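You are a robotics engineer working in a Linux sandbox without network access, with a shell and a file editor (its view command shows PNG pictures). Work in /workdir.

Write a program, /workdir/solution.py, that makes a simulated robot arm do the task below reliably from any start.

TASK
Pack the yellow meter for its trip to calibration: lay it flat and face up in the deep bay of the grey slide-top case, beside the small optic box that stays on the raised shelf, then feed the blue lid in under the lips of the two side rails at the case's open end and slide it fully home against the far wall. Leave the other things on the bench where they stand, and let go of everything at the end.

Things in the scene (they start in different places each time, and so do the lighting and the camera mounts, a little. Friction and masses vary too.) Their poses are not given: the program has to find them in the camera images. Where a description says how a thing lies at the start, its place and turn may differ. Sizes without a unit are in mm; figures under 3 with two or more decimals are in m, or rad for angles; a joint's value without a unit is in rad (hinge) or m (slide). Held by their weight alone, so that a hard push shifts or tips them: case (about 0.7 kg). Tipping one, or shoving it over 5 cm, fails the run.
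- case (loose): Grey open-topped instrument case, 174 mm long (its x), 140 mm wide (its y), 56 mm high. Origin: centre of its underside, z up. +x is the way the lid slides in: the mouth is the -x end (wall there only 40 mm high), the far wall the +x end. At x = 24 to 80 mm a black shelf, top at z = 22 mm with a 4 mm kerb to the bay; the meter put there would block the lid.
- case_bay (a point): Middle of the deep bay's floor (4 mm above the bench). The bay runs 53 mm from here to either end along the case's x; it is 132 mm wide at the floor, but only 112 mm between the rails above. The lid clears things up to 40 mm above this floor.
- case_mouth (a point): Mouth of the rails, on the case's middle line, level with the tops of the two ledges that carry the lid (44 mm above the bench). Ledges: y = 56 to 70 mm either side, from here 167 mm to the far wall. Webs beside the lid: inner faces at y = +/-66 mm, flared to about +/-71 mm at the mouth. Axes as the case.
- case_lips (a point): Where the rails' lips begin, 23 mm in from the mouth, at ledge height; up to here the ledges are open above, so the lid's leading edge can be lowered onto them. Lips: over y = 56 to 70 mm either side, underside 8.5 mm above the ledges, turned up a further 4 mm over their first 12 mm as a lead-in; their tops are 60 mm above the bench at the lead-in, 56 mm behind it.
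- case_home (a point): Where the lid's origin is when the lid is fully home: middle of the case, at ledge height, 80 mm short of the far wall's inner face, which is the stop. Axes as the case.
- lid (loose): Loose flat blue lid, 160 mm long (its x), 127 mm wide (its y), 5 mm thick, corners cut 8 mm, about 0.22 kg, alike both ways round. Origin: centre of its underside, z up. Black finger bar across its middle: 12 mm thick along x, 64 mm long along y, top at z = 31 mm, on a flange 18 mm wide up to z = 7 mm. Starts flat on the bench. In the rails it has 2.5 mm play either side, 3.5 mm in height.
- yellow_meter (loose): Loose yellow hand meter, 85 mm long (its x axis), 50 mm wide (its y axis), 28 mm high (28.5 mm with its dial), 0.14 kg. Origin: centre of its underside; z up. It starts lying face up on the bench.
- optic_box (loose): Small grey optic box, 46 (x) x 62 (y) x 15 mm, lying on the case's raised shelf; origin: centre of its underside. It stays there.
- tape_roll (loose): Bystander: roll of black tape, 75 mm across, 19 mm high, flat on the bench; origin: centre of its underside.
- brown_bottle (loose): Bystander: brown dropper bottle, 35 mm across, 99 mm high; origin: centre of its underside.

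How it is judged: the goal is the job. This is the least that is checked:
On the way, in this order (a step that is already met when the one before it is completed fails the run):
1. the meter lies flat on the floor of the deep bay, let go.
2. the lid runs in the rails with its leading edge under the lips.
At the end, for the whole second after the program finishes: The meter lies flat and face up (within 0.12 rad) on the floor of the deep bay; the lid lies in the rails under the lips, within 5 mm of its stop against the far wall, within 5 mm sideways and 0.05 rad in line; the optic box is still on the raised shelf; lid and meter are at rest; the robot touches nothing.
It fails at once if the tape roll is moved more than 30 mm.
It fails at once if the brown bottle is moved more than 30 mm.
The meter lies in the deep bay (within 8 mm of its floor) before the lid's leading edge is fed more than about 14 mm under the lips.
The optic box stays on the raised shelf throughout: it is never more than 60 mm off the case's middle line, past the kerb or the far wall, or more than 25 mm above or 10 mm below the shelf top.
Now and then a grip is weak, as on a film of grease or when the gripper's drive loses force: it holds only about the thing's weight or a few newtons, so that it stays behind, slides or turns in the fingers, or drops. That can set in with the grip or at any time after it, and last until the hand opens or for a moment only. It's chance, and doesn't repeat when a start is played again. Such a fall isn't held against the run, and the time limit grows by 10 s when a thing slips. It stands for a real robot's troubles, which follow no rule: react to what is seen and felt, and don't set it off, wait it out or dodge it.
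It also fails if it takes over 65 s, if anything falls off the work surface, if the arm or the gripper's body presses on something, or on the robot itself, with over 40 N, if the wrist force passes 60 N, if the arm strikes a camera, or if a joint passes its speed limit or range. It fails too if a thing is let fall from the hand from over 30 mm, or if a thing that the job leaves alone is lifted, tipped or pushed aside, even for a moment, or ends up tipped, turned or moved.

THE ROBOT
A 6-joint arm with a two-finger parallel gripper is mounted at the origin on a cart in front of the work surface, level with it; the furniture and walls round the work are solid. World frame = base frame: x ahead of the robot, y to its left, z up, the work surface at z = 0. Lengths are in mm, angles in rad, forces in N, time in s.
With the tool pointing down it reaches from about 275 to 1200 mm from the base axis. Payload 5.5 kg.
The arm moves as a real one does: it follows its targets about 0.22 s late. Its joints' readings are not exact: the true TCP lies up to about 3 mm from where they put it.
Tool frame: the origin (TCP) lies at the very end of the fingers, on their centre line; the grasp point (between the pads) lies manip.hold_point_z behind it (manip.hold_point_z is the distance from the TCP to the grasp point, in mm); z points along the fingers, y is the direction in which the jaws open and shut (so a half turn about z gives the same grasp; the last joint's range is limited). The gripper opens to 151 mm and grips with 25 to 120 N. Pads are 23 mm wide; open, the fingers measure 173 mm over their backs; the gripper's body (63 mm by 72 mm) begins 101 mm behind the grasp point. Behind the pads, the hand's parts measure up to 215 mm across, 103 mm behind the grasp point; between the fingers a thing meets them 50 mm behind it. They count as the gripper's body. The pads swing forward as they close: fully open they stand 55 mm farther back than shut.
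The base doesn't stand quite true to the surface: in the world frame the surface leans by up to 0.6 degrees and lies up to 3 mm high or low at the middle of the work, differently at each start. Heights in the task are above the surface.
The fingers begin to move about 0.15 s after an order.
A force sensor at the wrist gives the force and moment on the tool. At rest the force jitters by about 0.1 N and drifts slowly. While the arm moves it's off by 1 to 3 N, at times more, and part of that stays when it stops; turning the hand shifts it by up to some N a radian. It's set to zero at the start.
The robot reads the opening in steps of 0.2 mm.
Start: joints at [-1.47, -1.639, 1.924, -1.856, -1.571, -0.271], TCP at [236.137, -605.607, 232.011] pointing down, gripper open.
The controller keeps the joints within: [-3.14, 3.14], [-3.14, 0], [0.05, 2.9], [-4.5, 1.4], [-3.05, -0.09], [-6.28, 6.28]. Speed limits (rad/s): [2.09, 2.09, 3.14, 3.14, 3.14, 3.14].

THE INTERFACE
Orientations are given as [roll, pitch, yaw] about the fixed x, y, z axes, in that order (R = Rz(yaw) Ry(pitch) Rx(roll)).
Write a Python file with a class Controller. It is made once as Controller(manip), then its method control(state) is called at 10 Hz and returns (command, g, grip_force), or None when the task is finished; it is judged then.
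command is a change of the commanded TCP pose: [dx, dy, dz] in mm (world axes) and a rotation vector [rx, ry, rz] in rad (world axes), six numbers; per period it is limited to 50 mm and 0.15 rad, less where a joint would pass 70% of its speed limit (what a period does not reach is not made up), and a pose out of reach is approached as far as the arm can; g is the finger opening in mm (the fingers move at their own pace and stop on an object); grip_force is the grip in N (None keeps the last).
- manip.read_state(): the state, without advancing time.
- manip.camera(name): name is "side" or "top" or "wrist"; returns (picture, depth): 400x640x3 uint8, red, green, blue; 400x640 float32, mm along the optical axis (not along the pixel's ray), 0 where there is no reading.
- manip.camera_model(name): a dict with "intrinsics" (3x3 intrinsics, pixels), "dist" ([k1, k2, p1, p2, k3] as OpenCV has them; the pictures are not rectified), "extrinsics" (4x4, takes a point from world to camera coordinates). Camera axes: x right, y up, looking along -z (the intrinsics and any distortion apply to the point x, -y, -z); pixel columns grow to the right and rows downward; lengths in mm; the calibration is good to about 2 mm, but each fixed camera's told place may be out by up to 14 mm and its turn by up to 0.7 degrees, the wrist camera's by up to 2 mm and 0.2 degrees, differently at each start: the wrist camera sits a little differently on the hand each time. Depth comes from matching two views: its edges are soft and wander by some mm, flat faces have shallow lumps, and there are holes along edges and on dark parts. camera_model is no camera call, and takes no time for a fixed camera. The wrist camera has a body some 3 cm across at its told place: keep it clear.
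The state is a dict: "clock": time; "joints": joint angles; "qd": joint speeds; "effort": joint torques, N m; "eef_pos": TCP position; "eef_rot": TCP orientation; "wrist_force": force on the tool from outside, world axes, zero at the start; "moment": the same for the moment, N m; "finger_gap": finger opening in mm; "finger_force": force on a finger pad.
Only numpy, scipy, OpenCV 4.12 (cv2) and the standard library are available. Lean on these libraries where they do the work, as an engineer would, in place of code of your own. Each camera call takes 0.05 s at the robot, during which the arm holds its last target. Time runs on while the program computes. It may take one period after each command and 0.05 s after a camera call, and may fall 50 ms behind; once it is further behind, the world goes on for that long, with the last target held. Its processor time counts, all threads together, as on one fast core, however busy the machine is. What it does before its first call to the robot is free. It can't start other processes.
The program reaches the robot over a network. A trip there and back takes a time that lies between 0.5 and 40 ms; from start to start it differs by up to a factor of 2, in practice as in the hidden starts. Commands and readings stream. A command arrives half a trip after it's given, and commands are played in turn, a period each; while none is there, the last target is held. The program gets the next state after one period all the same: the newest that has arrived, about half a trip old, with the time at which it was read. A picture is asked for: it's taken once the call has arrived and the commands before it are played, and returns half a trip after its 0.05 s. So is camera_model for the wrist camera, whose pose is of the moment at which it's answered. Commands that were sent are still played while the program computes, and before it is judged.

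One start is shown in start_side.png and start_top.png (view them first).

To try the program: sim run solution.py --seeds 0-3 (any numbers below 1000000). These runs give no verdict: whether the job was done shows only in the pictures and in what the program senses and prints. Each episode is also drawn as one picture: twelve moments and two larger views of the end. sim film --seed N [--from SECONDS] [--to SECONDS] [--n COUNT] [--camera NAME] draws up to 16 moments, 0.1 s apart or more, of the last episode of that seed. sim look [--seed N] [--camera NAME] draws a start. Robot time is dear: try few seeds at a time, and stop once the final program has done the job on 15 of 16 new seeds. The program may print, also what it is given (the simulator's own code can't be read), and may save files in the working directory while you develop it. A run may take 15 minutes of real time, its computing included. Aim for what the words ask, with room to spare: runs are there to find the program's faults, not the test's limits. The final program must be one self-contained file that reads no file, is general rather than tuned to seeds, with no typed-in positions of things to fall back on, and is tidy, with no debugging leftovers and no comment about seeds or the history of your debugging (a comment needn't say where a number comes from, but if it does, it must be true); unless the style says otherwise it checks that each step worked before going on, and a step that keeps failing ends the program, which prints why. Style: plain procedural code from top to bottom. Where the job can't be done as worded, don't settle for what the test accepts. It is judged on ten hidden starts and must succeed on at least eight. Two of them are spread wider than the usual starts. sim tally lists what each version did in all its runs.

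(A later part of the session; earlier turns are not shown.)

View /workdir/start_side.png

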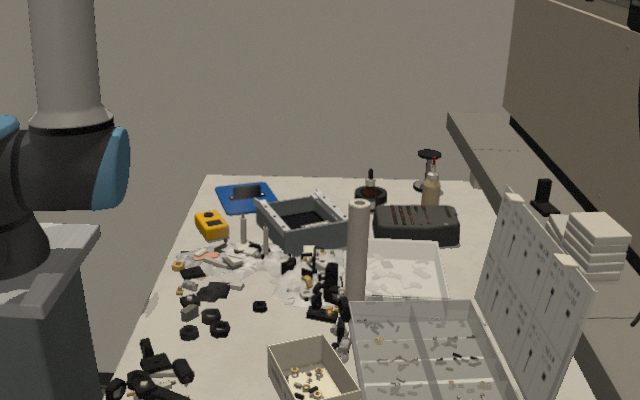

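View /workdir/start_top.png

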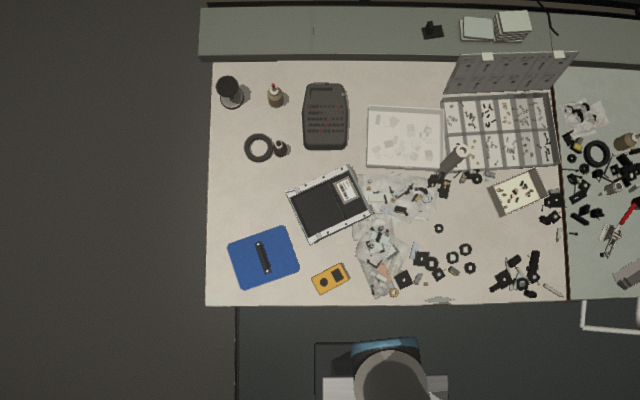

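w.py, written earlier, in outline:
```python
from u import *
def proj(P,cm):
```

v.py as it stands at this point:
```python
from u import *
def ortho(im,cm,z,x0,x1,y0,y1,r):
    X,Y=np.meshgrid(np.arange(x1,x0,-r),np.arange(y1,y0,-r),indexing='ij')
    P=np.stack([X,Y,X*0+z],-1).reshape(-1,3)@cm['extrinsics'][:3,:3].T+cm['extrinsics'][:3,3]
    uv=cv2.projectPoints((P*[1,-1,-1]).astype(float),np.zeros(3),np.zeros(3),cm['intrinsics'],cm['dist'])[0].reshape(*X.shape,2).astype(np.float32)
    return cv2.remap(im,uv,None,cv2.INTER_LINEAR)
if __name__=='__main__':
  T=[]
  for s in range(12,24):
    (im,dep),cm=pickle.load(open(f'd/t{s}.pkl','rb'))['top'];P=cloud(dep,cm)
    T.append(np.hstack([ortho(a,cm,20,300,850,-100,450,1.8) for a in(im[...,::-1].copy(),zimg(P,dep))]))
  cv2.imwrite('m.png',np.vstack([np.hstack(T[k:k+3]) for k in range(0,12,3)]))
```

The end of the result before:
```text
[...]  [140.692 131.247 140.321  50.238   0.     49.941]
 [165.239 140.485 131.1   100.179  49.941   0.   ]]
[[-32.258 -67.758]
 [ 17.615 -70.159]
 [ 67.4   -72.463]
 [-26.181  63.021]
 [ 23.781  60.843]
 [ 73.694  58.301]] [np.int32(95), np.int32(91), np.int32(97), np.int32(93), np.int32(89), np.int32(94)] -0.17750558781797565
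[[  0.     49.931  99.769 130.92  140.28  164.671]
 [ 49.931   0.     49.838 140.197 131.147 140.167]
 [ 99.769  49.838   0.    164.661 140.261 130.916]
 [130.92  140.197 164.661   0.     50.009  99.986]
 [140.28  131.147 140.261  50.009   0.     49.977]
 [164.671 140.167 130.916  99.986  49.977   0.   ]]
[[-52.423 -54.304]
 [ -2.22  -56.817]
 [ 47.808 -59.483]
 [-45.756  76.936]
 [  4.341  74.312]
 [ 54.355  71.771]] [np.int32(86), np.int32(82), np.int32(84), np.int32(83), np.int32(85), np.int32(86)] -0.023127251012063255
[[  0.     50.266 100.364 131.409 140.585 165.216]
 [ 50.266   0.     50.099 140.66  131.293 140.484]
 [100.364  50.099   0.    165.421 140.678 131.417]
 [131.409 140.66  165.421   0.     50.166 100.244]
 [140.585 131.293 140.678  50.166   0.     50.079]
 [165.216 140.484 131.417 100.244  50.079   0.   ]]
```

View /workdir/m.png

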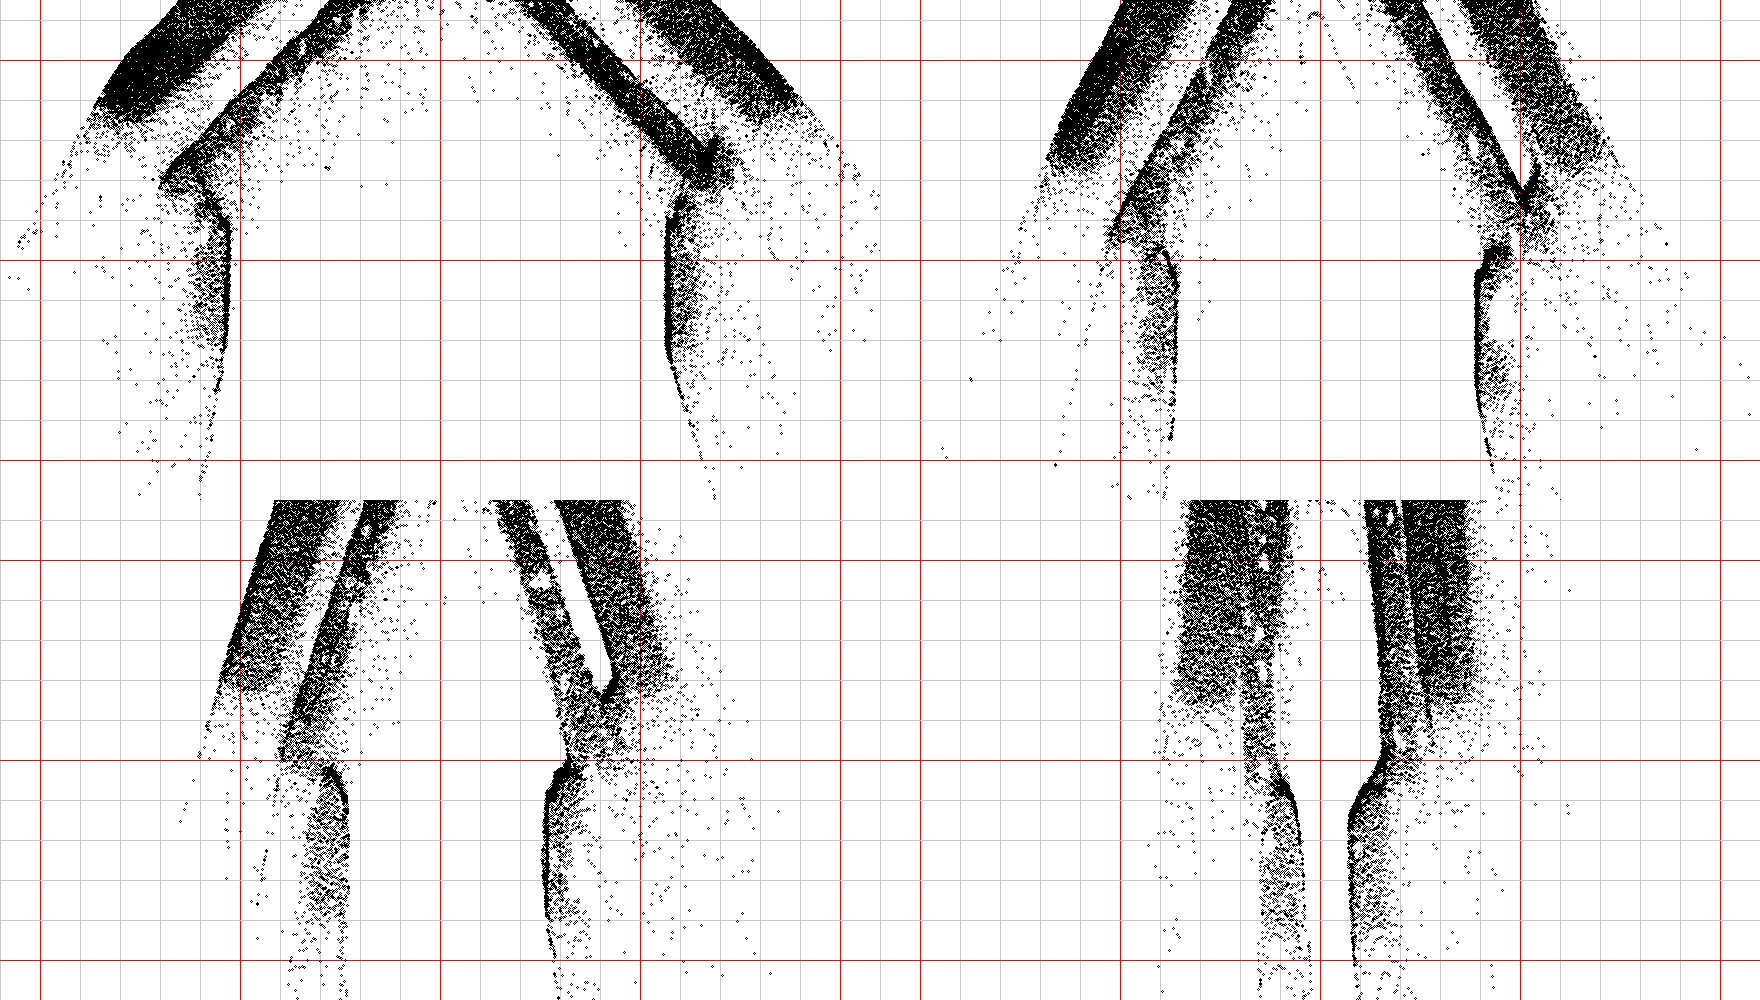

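```bash
cd /workdir; cat > x.py <<'E'
from w import *
T=[]
for s in (0,12,20):
    D=pickle.load(open(f'd/w{s}.pkl','rb'))
    (im,dep),cm,st=D['meter'];P=cloud(dep,cm);c,k,sd=plane(P,dep)
    hsv=cv2.cvtColor(im,cv2.COLOR_RGB2HSV);m=(hsv[...,0]>=15)&(hsv[...,0]<=35)&(hsv[...,1]>140)&(dep>0)
    Z=P[...,2]-((P[...,:2]-[550,200])@c[:2]+c[2]);m&=(Z>25)&(Z<31)&(np.linalg.norm(P[...,:2]-st['eef_pos'][:2],axis=2)<80)
    (x,y),(w,h),a=cv2.minAreaRect(P[m][:,:2].astype(np.float32));print(w,h,np.median(Z[m]),np.percentile(hsv[m],[1,50,99],axis=0))
    a=np.radians(a+90*(h>w));X,Y=np.meshgrid(np.arange(-60,60,.2),np.arange(-40,40,.2))
    W=np.dstack([x+np.cos(a)*X-np.sin(a)*Y,y+np.sin(a)*X+np.cos(a)*Y,X*0]);W[...,2]=(W[...,:2]-[550,200])@c[:2]+c[2]+28
    uv=proj(W,cm);P[...,2]=Z
    o=cv2.remap(im,uv,None,1);dk=(o.max(2)<90)&(abs(X)<38)&(abs(Y)<21)&(cv2.cvtColor(o,cv2.COLOR_RGB2HSV)[...,1]<100)
    n,l,stt,ce=cv2.connectedComponentsWithStats(dk.astype(np.uint8))
    for i in range(1,n):
        if stt[i,4]>2000: print(ce[i]*.2-[60,40],stt[i,2:4]*.2,np.median(o[l==i],0))
    T.append(np.vstack([o[...,::-1],cv2.remap(zimg(P,dep,15,35),uv,None,0)]))
cv2.imwrite('m.png',np.hstack(T))
E
python3 x.py
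```

View /workdir/m.png

```text
48.9749870300293 83.34558868408203 27.808129177747837 [[ 19. 157.  77.]
 [ 21. 187. 156.]
 [ 22. 221. 200.]]
[-20.007   0.805] [22.2 30. ] [23. 22. 23.]
[18.216  1.885] [19.8 20.2] [43. 42. 41.]
49.52113723754883 84.00115203857422 27.82574731485073 [[ 20. 159. 113.]
 [ 21. 182. 165.]
 [ 25. 217. 251.]]
[-20.645   0.976] [22.  29.8] [61. 61. 59.]
[17.237  1.67 ] [19.8 20. ] [37. 37. 36.]
49.53291320800781 83.86090087890625 27.815798962336086 [[ 19. 152. 114.]
 [ 20. 178. 218.]
 [ 22. 190. 232.]]
[-19.519   0.516] [22.  29.8] [67. 62. 55.]
[19.107  1.179] [20.  19.8] [69. 63. 55.]
```

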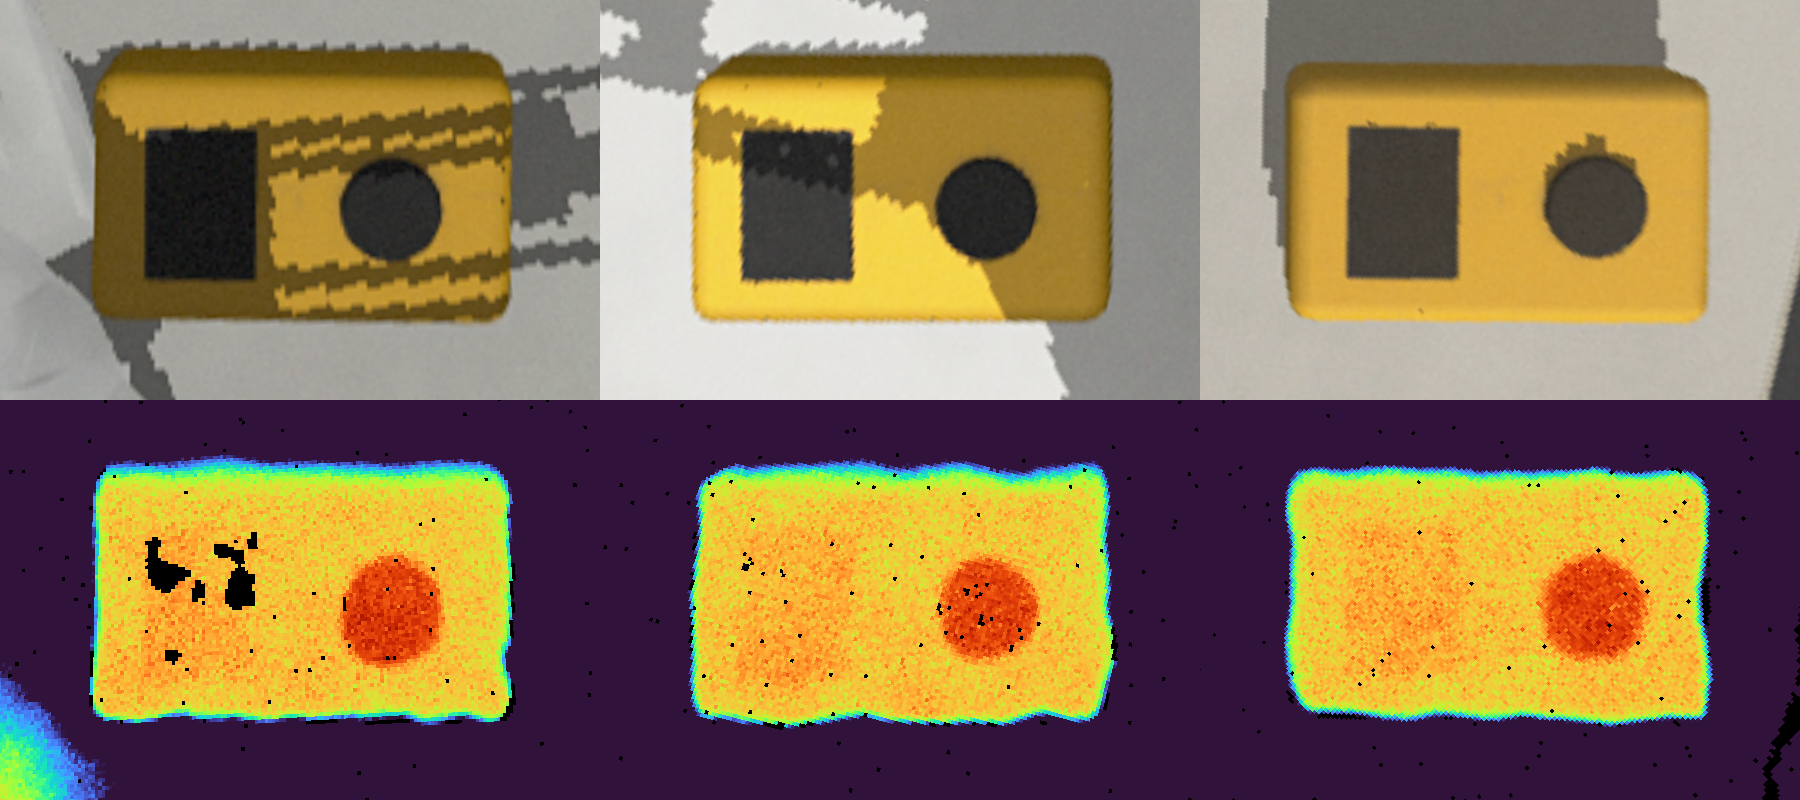

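```bash
cd /workdir; cat > solution.py <<'E'
"""Lay the yellow meter in the case's deep bay, then slide the blue lid home.

The top camera says roughly where things are; the wrist camera measures them, on
the bench and in the hand. Poses are 4x4 matrices in the world frame; units are
mm, rad, N and s. Whatever moves the robot is a generator that yields one command
per control period.
"""
from itertools import combinations, permutations
from types import SimpleNamespace

import cv2
import numpy as np
from numpy.linalg import inv, norm
from scipy.optimize import least_squares
from scipy.spatial.transform import Rotation

cv2.setNumThreads(1)

PERIOD = 0.1
TRIES = 4

# The case, in its own frame.
BAY_X, FLOOR_Z = -29.0, 4.0
MOUTH_X, LEDGE_Z, RAIL_Z = -87.0, 44.0, 56.0
SCREWS = np.array([x + 1j * y for x in (-35, 15, 65) for y in (-65.5, 65.5)])  # on the rails

# Where the lid's origin goes, in the case's frame.
ENTRY_X = -157.0      # leading edge over the open part of the ledges
ENGAGED_X = -120.0    # leading edge well under the lips
BALANCED_X = -62.0    # far enough in to lie on the ledges unheld
FEED_Z = LEDGE_Z + 1.6

# The hand.
OPEN, GRIP_FORCE = 151.0, 50.0
LINK, FINGER, PAD = 80.0, 11.0, 23.0    # swing radius, finger thickness, pad width
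DOWN = np.diag([1.0, -1.0, -1.0, 1.0])

METER = SimpleNamespace(name="meter", size=(85.0, 50.0, 28.0), grip_width=50.0, weight=1.4,
                        hsv=((14, 125, 35), (36, 255, 255)))
LID = SimpleNamespace(name="lid", size=(160.0, 127.0, 5.0), grip_width=12.0, weight=2.2,
                      hsv=((98, 95, 20), (122, 255, 255)))


class Setback(Exception):
    """A step did not work, but may be tried again."""


class Failure(Exception):
    """The job can't be finished."""


# ---------------------------------------------------------------- geometry

def pose(x=0.0, y=0.0, z=0.0, yaw=0.0):
    c, s = np.cos(yaw), np.sin(yaw)
    return np.array([[c, -s, 0, x], [s, c, 0, y], [0, 0, 1, z], [0, 0, 0, 1.0]])


def transform(frame, points):
    return points @ frame[:3, :3].T + frame[:3, 3]


def frame_on(origin, normal):
    """A frame at origin with its z axis along normal."""
    y = np.cross(normal, [1.0, 0.0, 0.0])
    y /= norm(y)
    frame = pose(*origin)
    frame[:3, :3] = np.column_stack([np.cross(y, normal), y, normal])
    return frame


def tilt(frame):
    return np.arccos(np.clip(frame[2, 2], -1, 1))


def skew(frame):
    """Turn about z, for a thing that is alike both ways round."""
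    return (np.arctan2(frame[1, 0], frame[0, 0]) + np.pi / 2) % np.pi - np.pi / 2


def at_height(frame, z):
    return pose(z=z - frame[2, 3]) @ frame


def grid(half_x, half_y, cell):
    nx, ny = round(half_x / cell), round(half_y / cell)
    return np.meshgrid(np.arange(-nx, nx + 1) * cell, np.arange(-ny, ny + 1) * cell)


def fit_plane(points, tolerance):
    """Frame on the roughly upward plane that holds most of the points, or None."""
    points = points[::len(points) // 3000 + 1].astype(float)
    trios = points[np.random.default_rng(0).integers(len(points), size=(200, 3))]
    normals = np.cross(trios[:, 1] - trios[:, 0], trios[:, 2] - trios[:, 0])
    normals /= norm(normals, axis=1, keepdims=True) + 1e-9
    near = abs(points @ normals.T - (trios[:, 0] * normals).sum(1)) < tolerance
    votes = near.sum(0) * (abs(normals[:, 2]) > 0.68)
    if votes.max() < 40:
        return None
    inliers = near[:, votes.argmax()]
    for _ in range(4):
        centre = points[inliers].mean(0)
        normal = np.linalg.svd(points[inliers] - centre, full_matrices=False)[2][2]
        inliers = abs((points - centre) @ normal) < tolerance
    return frame_on(centre, normal * np.sign(normal[2]))


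# ---------------------------------------------------------------- pictures

def take_view(robot, name):
    """A picture with the world point seen at each pixel (NaN where there is no depth)."""
    rgb, depth = robot.manip.camera(name)
    model = robot.manip.camera_model(name)
    if name not in robot.rays:
        pixels = np.indices(depth.shape, np.float32)[::-1].reshape(2, -1).T.copy()
        flat = cv2.undistortPoints(pixels[:, None], model["intrinsics"], model["dist"])
        x, y = flat.reshape(*depth.shape, 2).transpose(2, 0, 1)
        robot.rays[name] = np.dstack([x, -y, -np.ones_like(x)])
    camera = inv(model["extrinsics"])
    rays = cv2.transform(robot.rays[name], camera[:3, :3])
    points = rays * np.where(depth > 0, depth, np.nan)[..., None] + camera[:3, 3].astype(np.float32)
    return SimpleNamespace(hsv=cv2.cvtColor(rgb, cv2.COLOR_RGB2HSV), points=points, rays=rays,
                           eye=camera[:3, 3], model=model)


def rectify(view, frame, x, y):
    """Colour seen through the points (x, y) of frame's plane, and how far above the
    plane the surface seen there lies (NaN if unknown)."""
    local = transform(view.model["extrinsics"] @ frame, np.dstack([x, y, np.zeros_like(x)]))
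    u, v = -local[..., 0] / local[..., 2], local[..., 1] / local[..., 2]
    k1, k2, _, _, k3 = view.model["dist"]
    r2 = np.minimum(u * u + v * v, 1.0)
    gain = 1 + r2 * (k1 + r2 * (k2 + r2 * k3))
    matrix = view.model["intrinsics"]
    column = (matrix[0, 0] * u * gain + matrix[0, 2]).astype(np.float32)
    row = (matrix[1, 1] * v * gain + matrix[1, 2]).astype(np.float32)
    hsv = cv2.remap(view.hsv, column, row, cv2.INTER_NEAREST)
    hsv[..., 2] = cv2.remap(view.hsv[..., 2], column, row, cv2.INTER_LINEAR)
    points = cv2.remap(view.points, column, row, cv2.INTER_NEAREST, borderValue=(np.nan,) * 3)
    return hsv, (points - frame[:3, 3]) @ frame[:3, 2]


def best_match(layers, cell, template, radius, yaws):
    """Pose, from the middle of layers, at which template(x, y) correlates best."""
    x, y = grid(radius, radius, cell)
    layers = np.dstack(layers).astype(np.float32)
    best, found = -np.inf, None
    for yaw in yaws:
        c, s = np.cos(yaw), np.sin(yaw)
        turned = np.dstack(template(c * x + s * y, c * y - s * x)).astype(np.float32)
        scores = cv2.matchTemplate(layers, turned, cv2.TM_CCORR)
        _, score, _, place = cv2.minMaxLoc(scores)
        if score > best:
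            shift = (np.array(place) - (np.array(scores.shape[::-1]) - 1) / 2) * cell
            best, found = score, (*shift, 0.0, yaw)
    return found


def colour_blobs(view, part, bridge):
    """The points of each patch of the part's colour near the bench, largest first."""
    z = view.points[..., 2]
    mask = (cv2.inRange(view.hsv, *part.hsv) > 0) & (z > -30) & (z < 170)
    _, labels = cv2.connectedComponents(cv2.dilate(np.uint8(mask), np.ones((bridge, bridge))))
    points, labels = view.points[mask], labels[mask]
    sizes = np.bincount(labels)
    return [points[labels == k] for k in np.argsort(-sizes)[:3] if sizes[k] >= 10]


# ---------------------------------------------------------------- finding things

def band_pass(image):
    image = image.astype(np.float32)
    return cv2.GaussianBlur(image, (0, 0), 0.8) - cv2.GaussianBlur(image, (0, 0), 4)


def case_template(x, y):
    """Height and brightness of the case from above."""
    inside = (abs(x) < 87) & (abs(y) < 70)
    rails = inside & (abs(y) > 56)
    height = inside * np.select([rails, x > 80, x < -82, x > 24], [56, 50, 35, 28], 4)
    return band_pass(height / 56), band_pass(np.select([rails, inside], [1.0, 0.15], 0.8))


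def survey(view):
    """From the top camera: the case's rough pose, and the places of things taller than it."""
    points = view.points[abs(view.points[..., 2] - 100) < 130]
    points = points[(norm(points[:, :2], axis=1) < 1000) & (points[:, 0] > 275)]
    bench_z = np.percentile(points[:, 2], 25)
    low, high = points[:, :2].min(0), points[:, :2].max(0)
    level = pose(*(low + high) / 2, bench_z + 45)
    hsv, height = rectify(view, level, *grid(*(high - low) / 2, 4.0))
    height = np.clip(np.nan_to_num(height + 45), 0, 60)
    light = hsv[..., 2] / np.percentile(hsv[..., 2], 90)
    found = best_match([band_pass(height / 56), band_pass(light)], 4.0, case_template, 124,
                       np.radians(np.arange(0, 360, 7.5)))
    return at_height(level @ pose(*found), 0.0), points[points[:, 2] > bench_z + 68, :2]


def see_bench(view):
    points = view.points[abs(view.points[..., 2]) < 15]
    bench = fit_plane(points, 1.0) if len(points) > 1000 else None
    if bench is None or tilt(bench) > 0.04:
        raise Failure("can't make out the bench round the case")
    return bench


def match_screws(spots, reach):
    """Pose that lays most of the screw pattern on the spots (complex), within reach."""
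    best, pairs = 2.0, None
    for a, b in combinations(spots, 2):
        for p, q in permutations(SCREWS, 2):
            turn = (b - a) / (q - p)
            shift = a - turn * p
            if abs(abs(turn) - 1) < 0.025 and abs(np.angle(turn)) < 0.3 and abs(shift) < reach:
                gaps = abs((turn * SCREWS + shift)[:, None] - spots)
                hit = gaps.min(1) < 1.5
                score = hit.sum() - 0.9 * abs(shift) / reach
                if score > best and np.ptp(SCREWS[hit].imag) > 0:
                    best, pairs = score, (SCREWS[hit], spots[gaps.argmin(1)[hit]])
    if pairs is None:
        return None
    model, seen = pairs
    yaw = np.angle(np.vdot(model - model.mean(), seen - seen.mean()))
    shift = seen.mean() - np.exp(1j * yaw) * model.mean()
    return pose(shift.real, shift.imag, 0.0, yaw)


def see_case(view, guess, reach):
    """The case's pose from the dark screw heads on its rails, or None. Keeps guess's tilt."""
    cell = 0.6
    x, y = grid(75 + reach, 75 + reach, cell)
    hsv, height = rectify(view, guess @ pose(z=RAIL_Z), x, y)
    value = hsv[..., 2]
    around = cv2.morphologyEx(value, cv2.MORPH_CLOSE, np.ones((13, 13)))
    dark = (value < 0.6 * around) & ~(abs(height) > 6)
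    _, _, stats, centres = cv2.connectedComponentsWithStats(np.uint8(dark))
    sides, area = stats[:, 2:4] * cell, stats[:, 4] * cell ** 2
    centres = centres[(area > 13) & (area < 35) & (sides.min(1) > 4) & (sides.max(1) < 8)]
    found = match_screws(centres @ [cell, 1j * cell] + x[0, 0] + 1j * y[0, 0], reach)
    if found is None:
        return None
    x, y = np.meshgrid(np.arange(-45.0, 75), [-65, -63, -61, 61, 63, 65])
    height = rectify(view, guess @ found @ pose(z=RAIL_Z), x, y)[1]
    height = height[abs(height) < 6]
    return guess @ found @ pose(z=np.median(height)) if len(height) > 30 else None


def has_far_wall(view, case):
    """Whether the tall end wall is where this pose of the case puts it."""
    height = rectify(view, case @ pose(83.5, 0, RAIL_Z), *grid(1, 50, 1.0))[1]
    return np.mean(abs(height) < 6) > 0.4


def meter_template(x, y):
    """The yellow of the meter's face, and its dark screen and dial."""
    marks = ((abs(x + 20) < 11) & (abs(y) < 15)) | (np.hypot(x - 18, y) < 10)
    return (abs(x) < 42.5) & (abs(y) < 25) & ~marks, marks


def lid_outline(x, y):
    """Distance outside the lid's outline (negative inside)."""
    dx, dy = abs(x) - 80, abs(y) - 63.5
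    return np.maximum(np.maximum(dx, dy), (dx + dy + 8) / np.sqrt(2))


def face_layers(view, part, face, x, y):
    """Where face's plane shows the part's colour, something dark, or nothing at all.
    Places hidden by things above the plane are in none of the three."""
    hsv, height = rectify(view, face, x, y)
    coloured = cv2.inRange(hsv, *part.hsv) > 0
    level = abs(height) < 3.5
    dark = ~coloured & (hsv[..., 2] < 95) & level
    empty = (height < -3.5) | (~coloured & ~dark & (height < 1))
    return 1.0 * (coloured & level), 1.0 * dark, 1.0 * empty


def top_face(view, part):
    """A frame on the upper face of the part, near its middle, or None."""
    blobs = colour_blobs(view, part, 25)
    return fit_plane(blobs[0], 1.2) if blobs and len(blobs[0]) > 200 else None


def see_meter(view):
    """The meter's pose, or None. Works with much of its face hidden."""
    face = top_face(view, METER)
    if face is None:
        return None
    for cell, reach, yaws in ((2.5, 100, np.arange(0, 360, 7.5)), (1.0, 57, np.arange(-6, 7))):
        yellow, dark, empty = face_layers(view, METER, face, *grid(reach, reach, cell))
        layers = [yellow - empty, dark - yellow - empty]
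        face = face @ pose(*best_match(layers, cell, meter_template, 51, np.radians(yaws)))
    x, y = grid(43, 25, 1.0)
    yellow, _, empty = face_layers(view, METER, face, x, y)
    body, marks = meter_template(x, y)
    if yellow[body].mean() < 0.12 or empty[body].mean() > 0.3 or yellow[marks].mean() > 0.4:
        return None
    return face @ pose(z=-METER.size[2])


def see_lid(view):
    """The lid's pose, or None: a template match, refined on the edges in plain sight."""
    face = top_face(view, LID)
    if face is None:
        return None
    blue, _, empty = face_layers(view, LID, face, *grid(165, 165, 3.0))
    face = face @ pose(*best_match([blue - empty], 3.0, lambda x, y: [lid_outline(x, y) < 0], 102,
                                   np.radians(np.arange(0, 180, 4))))

    mask = cv2.medianBlur(cv2.inRange(view.hsv, *LID.hsv), 3)
    above = cv2.transform(view.points, inv(face)[2:3]) > 4
    hidden = cv2.dilate(np.uint8(above), np.ones((7, 7)))
    edge = (cv2.morphologyEx(mask, cv2.MORPH_GRADIENT, np.ones((3, 3))) > 0) & (hidden == 0)
    rays, eye = view.rays[edge] @ face[:3, :3], transform(inv(face), view.eye)
    hits = np.array([eye + rays * (z - eye[2]) / rays[:, 2:] for z in (0, -LID.size[2])])

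    def misfit(fit, hits):
        """The silhouette is the union of the outlines of the upper and the lower face."""
        local = transform(inv(pose(fit[0], fit[1], 0, fit[2])), hits)
        return lid_outline(local[..., 0], local[..., 1]).min(0)

    fit = np.zeros(3)
    for band in (7.0, 2.0):
        hits = hits[:, abs(misfit(fit, hits)) < band]
        if hits.shape[1] < 150:
            return None
        fit = least_squares(misfit, fit, args=(hits,), loss="soft_l1", x_scale=[1, 1, 0.01]).x
    return face @ pose(fit[0], fit[1], -LID.size[2], fit[2])


def see(view, part):
    return see_meter(view) if part is METER else see_lid(view)


# ---------------------------------------------------------------- motion

def tool_pose(robot):
    tool = pose(*robot.state["eef_pos"])
    tool[:3, :3] = Rotation.from_euler("xyz", robot.state["eef_rot"]).as_matrix()
    return tool


def force(robot):
    """Force on the tool since it was last at rest and free."""
    return robot.state["wrist_force"] - robot.free_force


def difference(goal, start):
    turn = Rotation.from_matrix(goal[:3, :3] @ start[:3, :3].T).as_rotvec()
    return goal[:3, 3] - start[:3, 3], turn


def command(robot, target):
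    """One period: send the target, then check that what is held is still there."""
    change = np.concatenate(difference(target, robot.target))
    robot.target = target
    yield change, robot.opening, GRIP_FORCE
    if robot.part and robot.state["finger_gap"] < robot.part.grip_width - 5:
        name, robot.part = robot.part.name, None
        raise Setback(f"the {name} slipped out of the fingers")


def path(start, goal, speed):
    """One pose per period from start to goal, easing in and out; speed is the peak."""
    shift, turn = difference(goal, start)
    steps = int(np.ceil(1.5 * max(norm(shift) / speed, norm(turn) / 1.4) / PERIOD)) or 1
    for u in np.arange(1, steps + 1) / steps:
        share = u * u * (3 - 2 * u)
        target = pose(*start[:3, 3] + share * shift)
        target[:3, :3] = Rotation.from_rotvec(share * turn).as_matrix() @ start[:3, :3]
        yield target


def guard(robot, limit):
    """If the tool has run into something, take the load off and report it."""
    push = force(robot)
    if norm(push) > limit:
        yield from command(robot, pose(*push / norm(push)) @ tool_pose(robot))
        yield from wait(robot, 4)
        raise Setback(f"the hand met {norm(push):.0f} N")


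def wait(robot, periods):
    for _ in range(periods):
        yield from command(robot, robot.target)


def move(robot, goal, speed=480.0, limit=18.0):
    for target in path(robot.target, goal, speed):
        yield from command(robot, target)
        yield from guard(robot, limit)


def settle(robot, tolerance=0.7, limit=18.0):
    """Wait for the arm to catch up with its target, and for free fingers to arrive."""
    for _ in range(12):
        shift, turn = difference(robot.target, tool_pose(robot))
        fingers = robot.opening == 0 or abs(robot.state["finger_gap"] - robot.opening) < 3
        if norm(shift) + 150 * norm(turn) < tolerance and fingers:
            return
        yield from wait(robot, 1)
        yield from guard(robot, limit)


def creep(robot, direction, distance, step, touch):
    """Go on in small steps until something pushes back, for distance at most."""
    start = robot.state["wrist_force"]
    for _ in range(round(distance / step)):
        yield from command(robot, pose(*direction * step) @ robot.target)
        if (start - robot.state["wrist_force"]) @ direction > touch:
            yield from command(robot, tool_pose(robot))
            return


def look(robot):
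    yield from settle(robot)
    view = take_view(robot, "wrist")
    robot.state = robot.manip.read_state()
    return view


def look_from_above(robot, place, height):
    """Picture from above a place, between the open fingers."""
    if robot.target[2, 3] < 75:
        yield from move(robot, at_height(robot.target, 85), 300, limit=45)
    robot.opening = OPEN
    yield from move(robot, pose(place[0], place[1], height) @ robot.heading)
    view = yield from look(robot)
    robot.free_force = robot.state["wrist_force"]
    return view


def tool_for(robot, goal, hold):
    """Tool pose that puts a part, held at hold, at goal. Of the two ways round, it is
    the one nearer the hand's usual heading."""
    tools = [goal @ pose(yaw=yaw) @ inv(hold) for yaw in (0, np.pi)]
    return max(tools, key=lambda tool: tool[:3, 0] @ robot.heading[:3, 0])


# ---------------------------------------------------------------- steps for both parts

def find_case(robot, guess):
    """Measure the case from above, and choose the hand's heading: jaws along the rails."""
    outward = np.append(guess[:2, 3], 0.0)
    headings = [pose(yaw=skew(guess) + side) @ DOWN for side in (np.pi / 2, -np.pi / 2)]
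    robot.heading = max(headings, key=lambda heading: heading[:3, 0] @ outward)
    yield from move(robot, at_height(robot.target, 230) if robot.target[2, 3] < 200 else robot.target)
    for height in (135, 190):
        view = yield from look_from_above(robot, guess[:2, 3], height)
        bench = see_bench(view)
        x, y, _ = transform(inv(bench), guess[:3, 3])
        level = bench @ pose(x, y, 0, np.arctan2(guess[1, 0], guess[0, 0]))
        for way_round in (level, level @ pose(yaw=np.pi)):
            case = see_case(view, way_round, 45)
            if case is not None and has_far_wall(view, case):
                return case
    raise Failure("can't find the case")


def track_case(robot, view):
    """Update the case's pose if it shows in the view; returns how far it has moved."""
    case = see_case(view, robot.case, 24)
    if case is None:
        return 0.0
    moved, robot.case = norm(case[:2, 3] - robot.case[:2, 3]), case
    return moved


def find_part(robot, part, places):
    """Measure the part from above, trying each place where it may be."""
    for place in places:
        for height in (110, 260, 110):
            view = yield from look_from_above(robot, place, height)
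            found = see(view, part)
            if found is not None and norm(found[:2, 3] - place[:2]) < 60 and height == 110:
                track_case(robot, view)
                return found
            blobs = colour_blobs(view, part, 25)
            if blobs and len(blobs[0]) > 200:
                place = np.median(blobs[0], axis=0)
            elif height > 110:
                break
    raise Failure(f"can't find the {part.name} lying face up")


def grip(robot, part, tool, opening):
    """Come down along the tool's axis to the pose tool and close on the part."""
    robot.opening = opening
    yield from move(robot, tool @ pose(z=-70))
    yield from settle(robot, 6.0)
    yield from move(robot, tool, 160, limit=12)
    yield from settle(robot, 1.5, limit=12)
    robot.opening = 0.0
    for _ in range(12):
        gap = robot.state["finger_gap"]
        yield from wait(robot, 1)
        if gap < opening - 3 and abs(robot.state["finger_gap"] - gap) < 0.3:
            break
    if abs(robot.state["finger_gap"] - part.grip_width) > 4:
        raise Setback(f"the fingers stopped at {robot.state['finger_gap']:.0f} mm on the {part.name}")
    robot.part = part


def see_hold(robot, view):
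    """The held part's pose in the tool frame."""
    found = see(view, robot.part)
    if found is None:
        raise Setback(f"can't see the {robot.part.name} in the hand")
    return inv(tool_pose(robot)) @ found


def slip(hold, before):
    """How far a part has shifted or tipped in the hand, in mm at 50 mm from its middle."""
    change = inv(before) @ hold
    return norm(change[:3, 3]) + 50 * tilt(change)


def let_go(robot, margin):
    robot.part = None
    robot.opening = min(robot.state["finger_gap"] + margin, OPEN)
    yield from wait(robot, 4)


def pick_up(robot, part, found, tool, opening):
    """Grip the part and lift it a little; put it back if it doesn't come along."""
    yield from grip(robot, part, tool, opening)
    yield from move(robot, pose(z=14) @ tool, 80, limit=30)
    view = yield from look(robot)
    hold = see_hold(robot, view)
    change = inv(inv(tool) @ found) @ hold
    if change[2, 3] < -4 or tilt(change) > 0.12:
        yield from move(robot, tool, 60)
        raise Setback(f"the {part.name} slid in the fingers as it was lifted")
    robot.free_force = robot.state["wrist_force"]
    return hold


def carry(robot, hold, goal, clearance):
    """Take the held part to above goal, its underside clearance above the bench."""
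    over = at_height(goal, robot.case[2, 3] + clearance)
    rise = over[2, 3] - (robot.target @ hold)[2, 3]
    yield from move(robot, pose(z=max(rise, 0)) @ robot.target, 250)
    yield from move(robot, tool_for(robot, over, hold), 330)


def put_down(robot):
    """After a setback: lower whatever is held until it rests on something, and let go."""
    for _ in range(3):
        try:
            if robot.part:
                yield from settle(robot, limit=45)
                yield from creep(robot, np.array([0, 0, -1.0]), robot.target[2, 3], 1.5, 3.0)
            break
        except Setback:
            continue
    yield from let_go(robot, 14)


# ---------------------------------------------------------------- the meter

def meter_in_bay(robot, meter):
    local = inv(robot.case) @ meter
    x, y, z = local[:3, 3]
    return abs(x - BAY_X) < 32 and abs(y) < 45 and abs(z - FLOOR_Z) < 3 and tilt(local) < 0.08


def meter_grasp(robot, meter):
    """Tool pose and opening for gripping the meter across its width, clear of the case."""
    tips = 7.0 - LINK + np.sqrt(LINK ** 2 - (METER.grip_width / 2) ** 2)
    choices = []
    for opening in (72.0, 62.0):
        for along in (0.0, -10.0, 10.0, -20.0, 20.0):
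            backs = [[along + u, side * (opening / 2 + FINGER), 10.0]
                     for u in (-PAD / 2, 0, PAD / 2) for side in (-1, 1)]
            x, y, _ = transform(inv(robot.case) @ meter, np.array(backs)).T
            outside = np.maximum(abs(x) - 87, abs(y) - 75)
            inside = np.minimum(53 - abs(x - BAY_X), 56 - abs(y))
            choices.append((min(np.maximum(outside, inside).min(), 7.0), along, opening))
    _, along, opening = max(choices, key=lambda choice: choice[0])
    return tool_for(robot, meter, inv(pose(along, 0, tips) @ DOWN)), opening


def lay_in_bay(robot, hold):
    """Carry the held meter over the bay, see how it sits in the hand, and set it down."""
    in_bay = pose(BAY_X, 0, FLOOR_Z, np.pi / 2)
    yield from carry(robot, hold, robot.case @ in_bay, 78)
    view = yield from look(robot)
    track_case(robot, view)
    hold = see_hold(robot, view)
    down = tool_for(robot, robot.case @ in_bay, hold)
    yield from move(robot, at_height(down, robot.target[2, 3]), 150)
    yield from move(robot, pose(z=2.5) @ down, 130, limit=10)
    yield from settle(robot, limit=10)
    yield from creep(robot, np.array([0, 0, -1.0]), 4.0, 0.5, 1.0)
    yield from let_go(robot, 13)


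def pack_meter(robot, places):
    meter = yield from find_part(robot, METER, places)
    for _ in range(TRIES):
        try:
            hold = yield from pick_up(robot, METER, meter, *meter_grasp(robot, meter))
            yield from lay_in_bay(robot, hold)
        except Setback as setback:
            print("setback:", setback)
            yield from put_down(robot)
        meter = yield from find_part(robot, METER, [robot.target[:3, 3]])
        if meter_in_bay(robot, meter):
            return
    raise Failure(f"the meter isn't flat in the bay after {TRIES} tries")


# ---------------------------------------------------------------- the lid

LID_HOLD = inv(pose(z=12.0, yaw=np.pi / 2) @ DOWN)    # finger tips just above the bar's flange


def lid_in_rails(robot, lid):
    """The lid's place along the case if its leading edge is under the lips, else None."""
    local = inv(robot.case) @ lid
    edge = max(transform(local, np.array([[80.0, 0, 0], [-80.0, 0, 0]])), key=lambda p: p[0])
    between = abs(edge[1]) < 7 and abs(skew(local)) < 0.15 and abs(edge[2] - LEDGE_Z - 2) < 6
    return local[0, 3] if between and edge[0] > MOUTH_X + 23 else None


def lid_clearance(robot, lid):
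    """Height for carrying the lid: above the case, or above any tall thing near its way."""
    way = np.linspace(lid[:2, 3], (robot.case @ pose(ENTRY_X))[:2, 3], 8)
    return 115 if (norm(robot.tall[:, None] - way, axis=2) < 135).sum() > 3 else 72


def feed(robot, hold, x, speed):
    """Move the held lid along the rails to x, giving way sideways and in height."""
    axes = robot.case[:3, :3]
    give = np.zeros(3)
    goal = tool_for(robot, robot.case @ pose(x, 0, FEED_Z), hold)
    for target in path(robot.target, goal, speed):
        push = force(robot) @ axes
        excess = push - np.clip(push, -2.0, 2.0)
        give[1:] += np.clip(0.06 * excess[1:], -0.4, 0.4)
        yield from command(robot, pose(*axes @ give) @ target)
        yield from guard(robot, 18.0)
        if push[0] < -4.5:
            raise Setback("the lid sticks in the rails")


def check_lid(robot):
    """Look at the held lid and the case together; returns the lid's pose in the hand."""
    view = yield from look(robot)
    moved = track_case(robot, view)
    return see_hold(robot, view), moved


def enter_rails(robot, hold):
    """From above the mouth: lower the lid's leading edge and feed it under the lips."""
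    for _ in range(2):
        hold, _ = yield from check_lid(robot)
        robot.free_force = robot.state["wrist_force"]
        entry = tool_for(robot, robot.case @ pose(ENTRY_X, 0, FEED_Z), hold)
        try:
            yield from move(robot, pose(z=20) @ entry, 200)
            yield from move(robot, entry, 50, limit=10)
            yield from settle(robot, limit=10)
            yield from feed(robot, hold, ENGAGED_X, 50)
            hold, moved = yield from check_lid(robot)
            if moved > 8 or lid_in_rails(robot, tool_pose(robot) @ hold) is None:
                raise Setback("the lid missed the rails")
            return hold
        except Setback as setback:
            if robot.part is None:
                raise
            print("setback:", setback)
            back = min((inv(robot.case) @ entry)[0, 3] - (inv(robot.case) @ robot.target)[0, 3], 0)
            yield from move(robot, pose(*robot.case[:3, 0] * back) @ robot.target, 60, limit=35)
            yield from move(robot, pose(z=28) @ robot.target, 100, limit=35)
    yield from move(robot, pose(*robot.case[:3, 0] * -25) @ robot.target, 100)
    raise Setback("the lid won't go in as it is held")


def push_home(robot, x):
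    """With the fingers loose round the bar of the lid at x, push it up to the far wall."""
    along = robot.case[:3, 0]
    yield from let_go(robot, 6)
    robot.free_force = robot.state["wrist_force"]
    yield from move(robot, pose(*along * max(-x, 0)) @ robot.target, 70, limit=12)
    yield from settle(robot, limit=12)
    yield from creep(robot, along, 6.0, 0.7, 2.5)
    yield from wait(robot, 2)
    yield from move(robot, pose(*along * -3) @ robot.target, 40, limit=35)
    yield from let_go(robot, 16)


def close_lid(robot, places):
    lid = yield from find_part(robot, LID, places)
    for _ in range(TRIES):
        try:
            x = lid_in_rails(robot, lid)
            tool, hold = tool_for(robot, lid, LID_HOLD), LID_HOLD
            if x is None:
                hold = yield from pick_up(robot, LID, lid, tool, 36.0)
                yield from carry(robot, hold, robot.case @ pose(ENTRY_X), lid_clearance(robot, lid))
                hold = yield from enter_rails(robot, hold)
                x = ENGAGED_X
            else:
                yield from grip(robot, LID, tool, 36.0)
            if x < BALANCED_X:
                yield from move(robot, tool_for(robot, robot.case @ pose(x, 0, FEED_Z), hold), 20)
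                yield from feed(robot, hold, BALANCED_X, 70)
                yield from settle(robot, 2.0)
            yield from push_home(robot, max(x, BALANCED_X))
        except Setback as setback:
            print("setback:", setback)
            yield from put_down(robot)
        lid = yield from find_part(robot, LID, [robot.target[:3, 3]])
        x = lid_in_rails(robot, lid)
        if x is not None and x > -2.0:
            return
    raise Failure(f"the lid isn't home after {TRIES} tries")


# ---------------------------------------------------------------- the job

def job(robot):
    robot.target = tool_pose(robot)
    try:
        view = take_view(robot, "top")
        rough_case, robot.tall = survey(view)
        meter_places, lid_places = ([np.median(blob, axis=0) for blob in colour_blobs(view, part, 7)]
                                    for part in (METER, LID))
        robot.case = yield from find_case(robot, rough_case)
        yield from pack_meter(robot, meter_places)
        yield from close_lid(robot, lid_places)
        print("done: the meter is in the bay and the lid is home")
    except (Failure, Setback) as reason:
        print("giving up:", reason)


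class Controller:
    def __init__(self, manip):
        self.robot = SimpleNamespace(
            manip=manip, state=None, rays={},
            target=None, opening=OPEN,    # what was last commanded
            free_force=np.zeros(3),       # wrist force when last at rest and free
            part=None,                    # what the hand holds
            heading=None,                 # the tool's usual orientation
            case=None, tall=None)         # the case's pose; places of taller things
        self.commands = job(self.robot)

    def control(self, state):
        self.robot.state = state
        return next(self.commands, None)
E
cat > off.py <<'E'
import pickle,time,numpy as np,cv2
import solution as S
from types import SimpleNamespace as N
np.set_printoptions(precision=2,suppress=True,linewidth=170)
def view(d,name):
    r=N(manip=N(camera=lambda n:d[0],camera_model=lambda n:d[1]),rays={}); return S.take_view(r,name)
def f(T): return None if T is None else np.r_[T[:3,3],np.degrees(S.Rotation.from_matrix(T[:3,:3]).as_euler('xyz'))]
def tm(fn,*a):
    t=time.process_time();r=fn(*a);print('   ',fn.__name__,round(time.process_time()-t,3),end=' ');return r
if __name__=='__main__':
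  for s in range(24):
    v=view(pickle.load(open(f'd/t{s}.pkl','rb'))['top'],'top');c,t=tm(S.survey,v);print(s,f(c),len(t),[[len(b) for b in S.colour_blobs(v,p,7)] for p in (S.METER,S.LID)])
  for s in (0,6,12,20):
    D=pickle.load(open(f'd/w{s}.pkl','rb'));x,y,a,_=D['coarse'];print(s)
    v=view(D['case'],'wrist');b=tm(S.see_bench,v);print(f(b))
    p=S.transform(S.inv(b),np.array([x,y,0]));g=b@S.pose(p[0],p[1],0,a)
    for gg in (g@S.pose(yaw=np.pi),g):
        c=tm(S.see_case,v,gg,45);print(f(c),c is not None and S.has_far_wall(v,c))
    for n in ('case','meter','lid'):
        v=view(D[n],'wrist');print(' ',n)
        print(f(tm(S.see_meter,v)));print(f(tm(S.see_lid,v)));print(f(tm(S.see_case,v,c,24)))
E
OMP_NUM_THREADS=1 OPENBLAS_NUM_THREADS=1 python3 off.py
```

```text
    survey 0.188 0 [621.48 233.17   0.     0.     0.   -75.  ] 14687 [[551, 49, 10], [3000]]
    survey 0.184 1 [565.33 237.72   0.     0.     0.   -52.5 ] 17882 [[569, 52, 13], [2949]]
    survey 0.184 2 [597.45 190.54   0.     0.     0.   -75.  ] 13888 [[541, 49], [2835]]
    survey 0.183 3 [589.41 172.95   0.     0.     0.   -60.  ] 15598 [[521, 48], [2867, 11]]
    survey 0.187 4 [589.46 173.07   0.     0.     0.   -75.  ] 18110 [[536, 45], [3028]]
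    survey 0.192 5 [593.49 203.36   0.     0.     0.   -67.5 ] 16082 [[530, 43], [2829]]
    survey 0.185 6 [605.47 153.36   0.     0.     0.   -60.  ] 14926 [[189, 35], [2799]]
    survey 0.187 7 [593.53 240.76   0.     0.     0.   -67.5 ] 15882 [[548, 45], [2979, 16]]
    survey 0.188 8 [589.53 174.59   0.     0.     0.   -52.5 ] 15077 [[536, 46], [2877]]
    survey 0.188 9 [521.47  94.75   0.     0.     0.   -52.5 ] 13541 [[537, 45], [2776]]
    survey 0.189 10 [613.56 207.9    0.     0.     0.   -75.  ] 15680 [[502, 50], [2857, 287]]
    survey 0.184 11 [581.45 201.5    0.     0.     0.   -75.  ] 18803 [[318, 50], [2934, 18]]
    survey 0.193 12 [537.51  78.29   0.     0.     0.   -52.5 ] 15768 [[515, 42], [2717, 10]]
    survey 0.192 13 [581.55 192.8    0.     0.     0.   -67.5 ] 14421 [[504, 38], [2844]]
    survey 0.194 14 [633.48 285.91   0.     0.     0.   -52.5 ] 16038 [[571, 52], [3017]]
    survey 0.183 15 [577.36 177.33   0.     0.     0.   -75.  ] 16300 [[502, 41], [2882]]
    survey 0.183 16 [573.48 167.18   0.     0.     0.   -67.5 ] 16367 [[309, 43], [2808]]
    survey 0.191 17 [589.44 153.86   0.     0.     0.   -67.5 ] 18387 [[557, 44], [2856]]
    survey 0.194 18 [601.28 172.35   0.     0.     0.   -75.  ] 15415 [[527, 54], [2787]]
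    survey 0.199 19 [593.43 181.79   0.     0.     0.   -60.  ] 14449 [[348, 47, 10], [2763]]
    survey 0.198 20 [569.32 156.16   0.     0.     0.   -60.  ] 15139 [[547, 26], [2858]]
    survey 0.196 21 [621.46 177.23   0.     0.     0.   -75.  ] 13122 [[501, 43], [2782]]
    survey 0.199 22 [569.51 154.75   0.     0.     0.   -60.  ] 15598 [[524, 43], [2840]]
    survey 0.186 23 [573.37 164.32   0.     0.     0.   -75.  ] 15241 [[556, 51, 26], [2850]]
0
    see_bench 0.013 [620.17 282.02   3.14   0.63   0.34   0.  ]
    see_case 0.011 [618.02 207.65   2.41   0.2   -0.69 102.59] False
    see_case 0.008 [611.48 236.93   2.77  -0.2    0.69 -77.41] True
  case
    see_meter 0.066 [494.08 125.42   2.09   1.09  -0.75 109.  ]
    see_lid 0.038 [413.47 275.41   4.86   1.07  -0.45  84.66]
    see_case 0.006 [611.49 236.97   2.78  -0.2    0.69 -77.39]
  meter
    see_meter 0.067 [494.73 123.59   2.61   0.64  -0.6  109.  ]
    see_lid 0.04 [414.99 273.8    4.91   0.38  -0.62  84.32]
    see_case 0.004 None
  lid
    see_meter 0.064 [492.86 123.27   1.53   0.53  -0.37 109.  ]
    see_lid 0.04 [413.42 273.79   3.66   0.53  -0.53  84.53]
    see_case 0.004 None
6
    see_bench 0.005 [601.36 220.09   3.01   0.37   0.73   0.  ]
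    see_case 0.008 [620.54 131.25   2.43   0.46  -0.68 118.98] False
    see_case 0.007 [606.   157.49   2.77  -0.46   0.68 -61.02] True
  case
    see_meter 0.063 [495.68  28.32   2.97  -0.28  -1.06 153.51]
    see_lid 0.038 [455.57 321.74   5.46   0.81   0.06  56.96]
    see_case 0.006 [606.07 157.56   2.77  -0.46   0.68 -61.02]
  meter
    see_meter 0.064 [497.08  25.73   3.6    0.99  -0.93 153.49]
    see_lid 0.038 [434.15 315.76   6.07   0.18  -0.65 146.88]
    see_case 0.004 None
  lid
    see_meter 0.001 None
    see_lid 0.04 [454.09 320.3    4.26   0.88   0.24  56.8 ]
    see_case 0.004 None
12
    see_bench 0.004 [495.23 149.25   2.64   0.02  -0.12  -0.  ]
    see_case 0.008 [555.52  44.42   2.84  -0.11   0.05 124.8 ] False
    see_case 0.008 [538.39  69.06   2.8    0.11  -0.05 -55.2 ] True
  case
    see_meter 0.066 [483.78 240.1    2.43   0.07   0.12 112.5 ]
    see_lid 0.001 None
    see_case 0.006 [538.43  69.07   2.79   0.11  -0.05 -55.17]
  meter
    see_meter 0.066 [481.17 240.14   1.31   0.89   0.18 112.5 ]
    see_lid 0.038 [596.69 356.22   1.04   0.28  -0.05 163.15]
    see_case 0.004 None
  lid
    see_meter 0.066 [480.15 241.31   1.52   2.01  -0.23 111.49]
    see_lid 0.041 [595.13 357.58   0.88   0.2   -0.05 163.17]
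    see_case 0.004 None
20
    see_bench 0.004 [557.29 192.06   0.53  -0.12   0.03  -0.  ]
    see_case 0.007 [588.87 142.05   0.81   0.08   0.09 117.12] False
    see_case 0.007 [575.19 168.75   0.76  -0.08  -0.09 -62.88] True
  case
    see_meter 0.066 [402.81 162.51   0.62   0.23  -0.52 165.  ]
    see_lid 0.04 [499.61 367.03   0.05   0.16  -0.06 173.27]
    see_case 0.006 [575.2  168.77   0.76  -0.08  -0.09 -62.89]
  meter
    see_meter 0.066 [402.74 160.01   0.33   0.55  -0.2  165.  ]
    see_lid 0.036 [485.49 383.46  -0.36   0.34   0.08  83.3 ]
    see_case 0.005 None
  lid
    see_meter 0.065 [427.64 175.25 -22.71   8.55 -41.89  28.98]
    see_lid 0.041 [497.62 366.02  -1.32   0.21  -0.09 173.26]
    see_case 0.005 None
```

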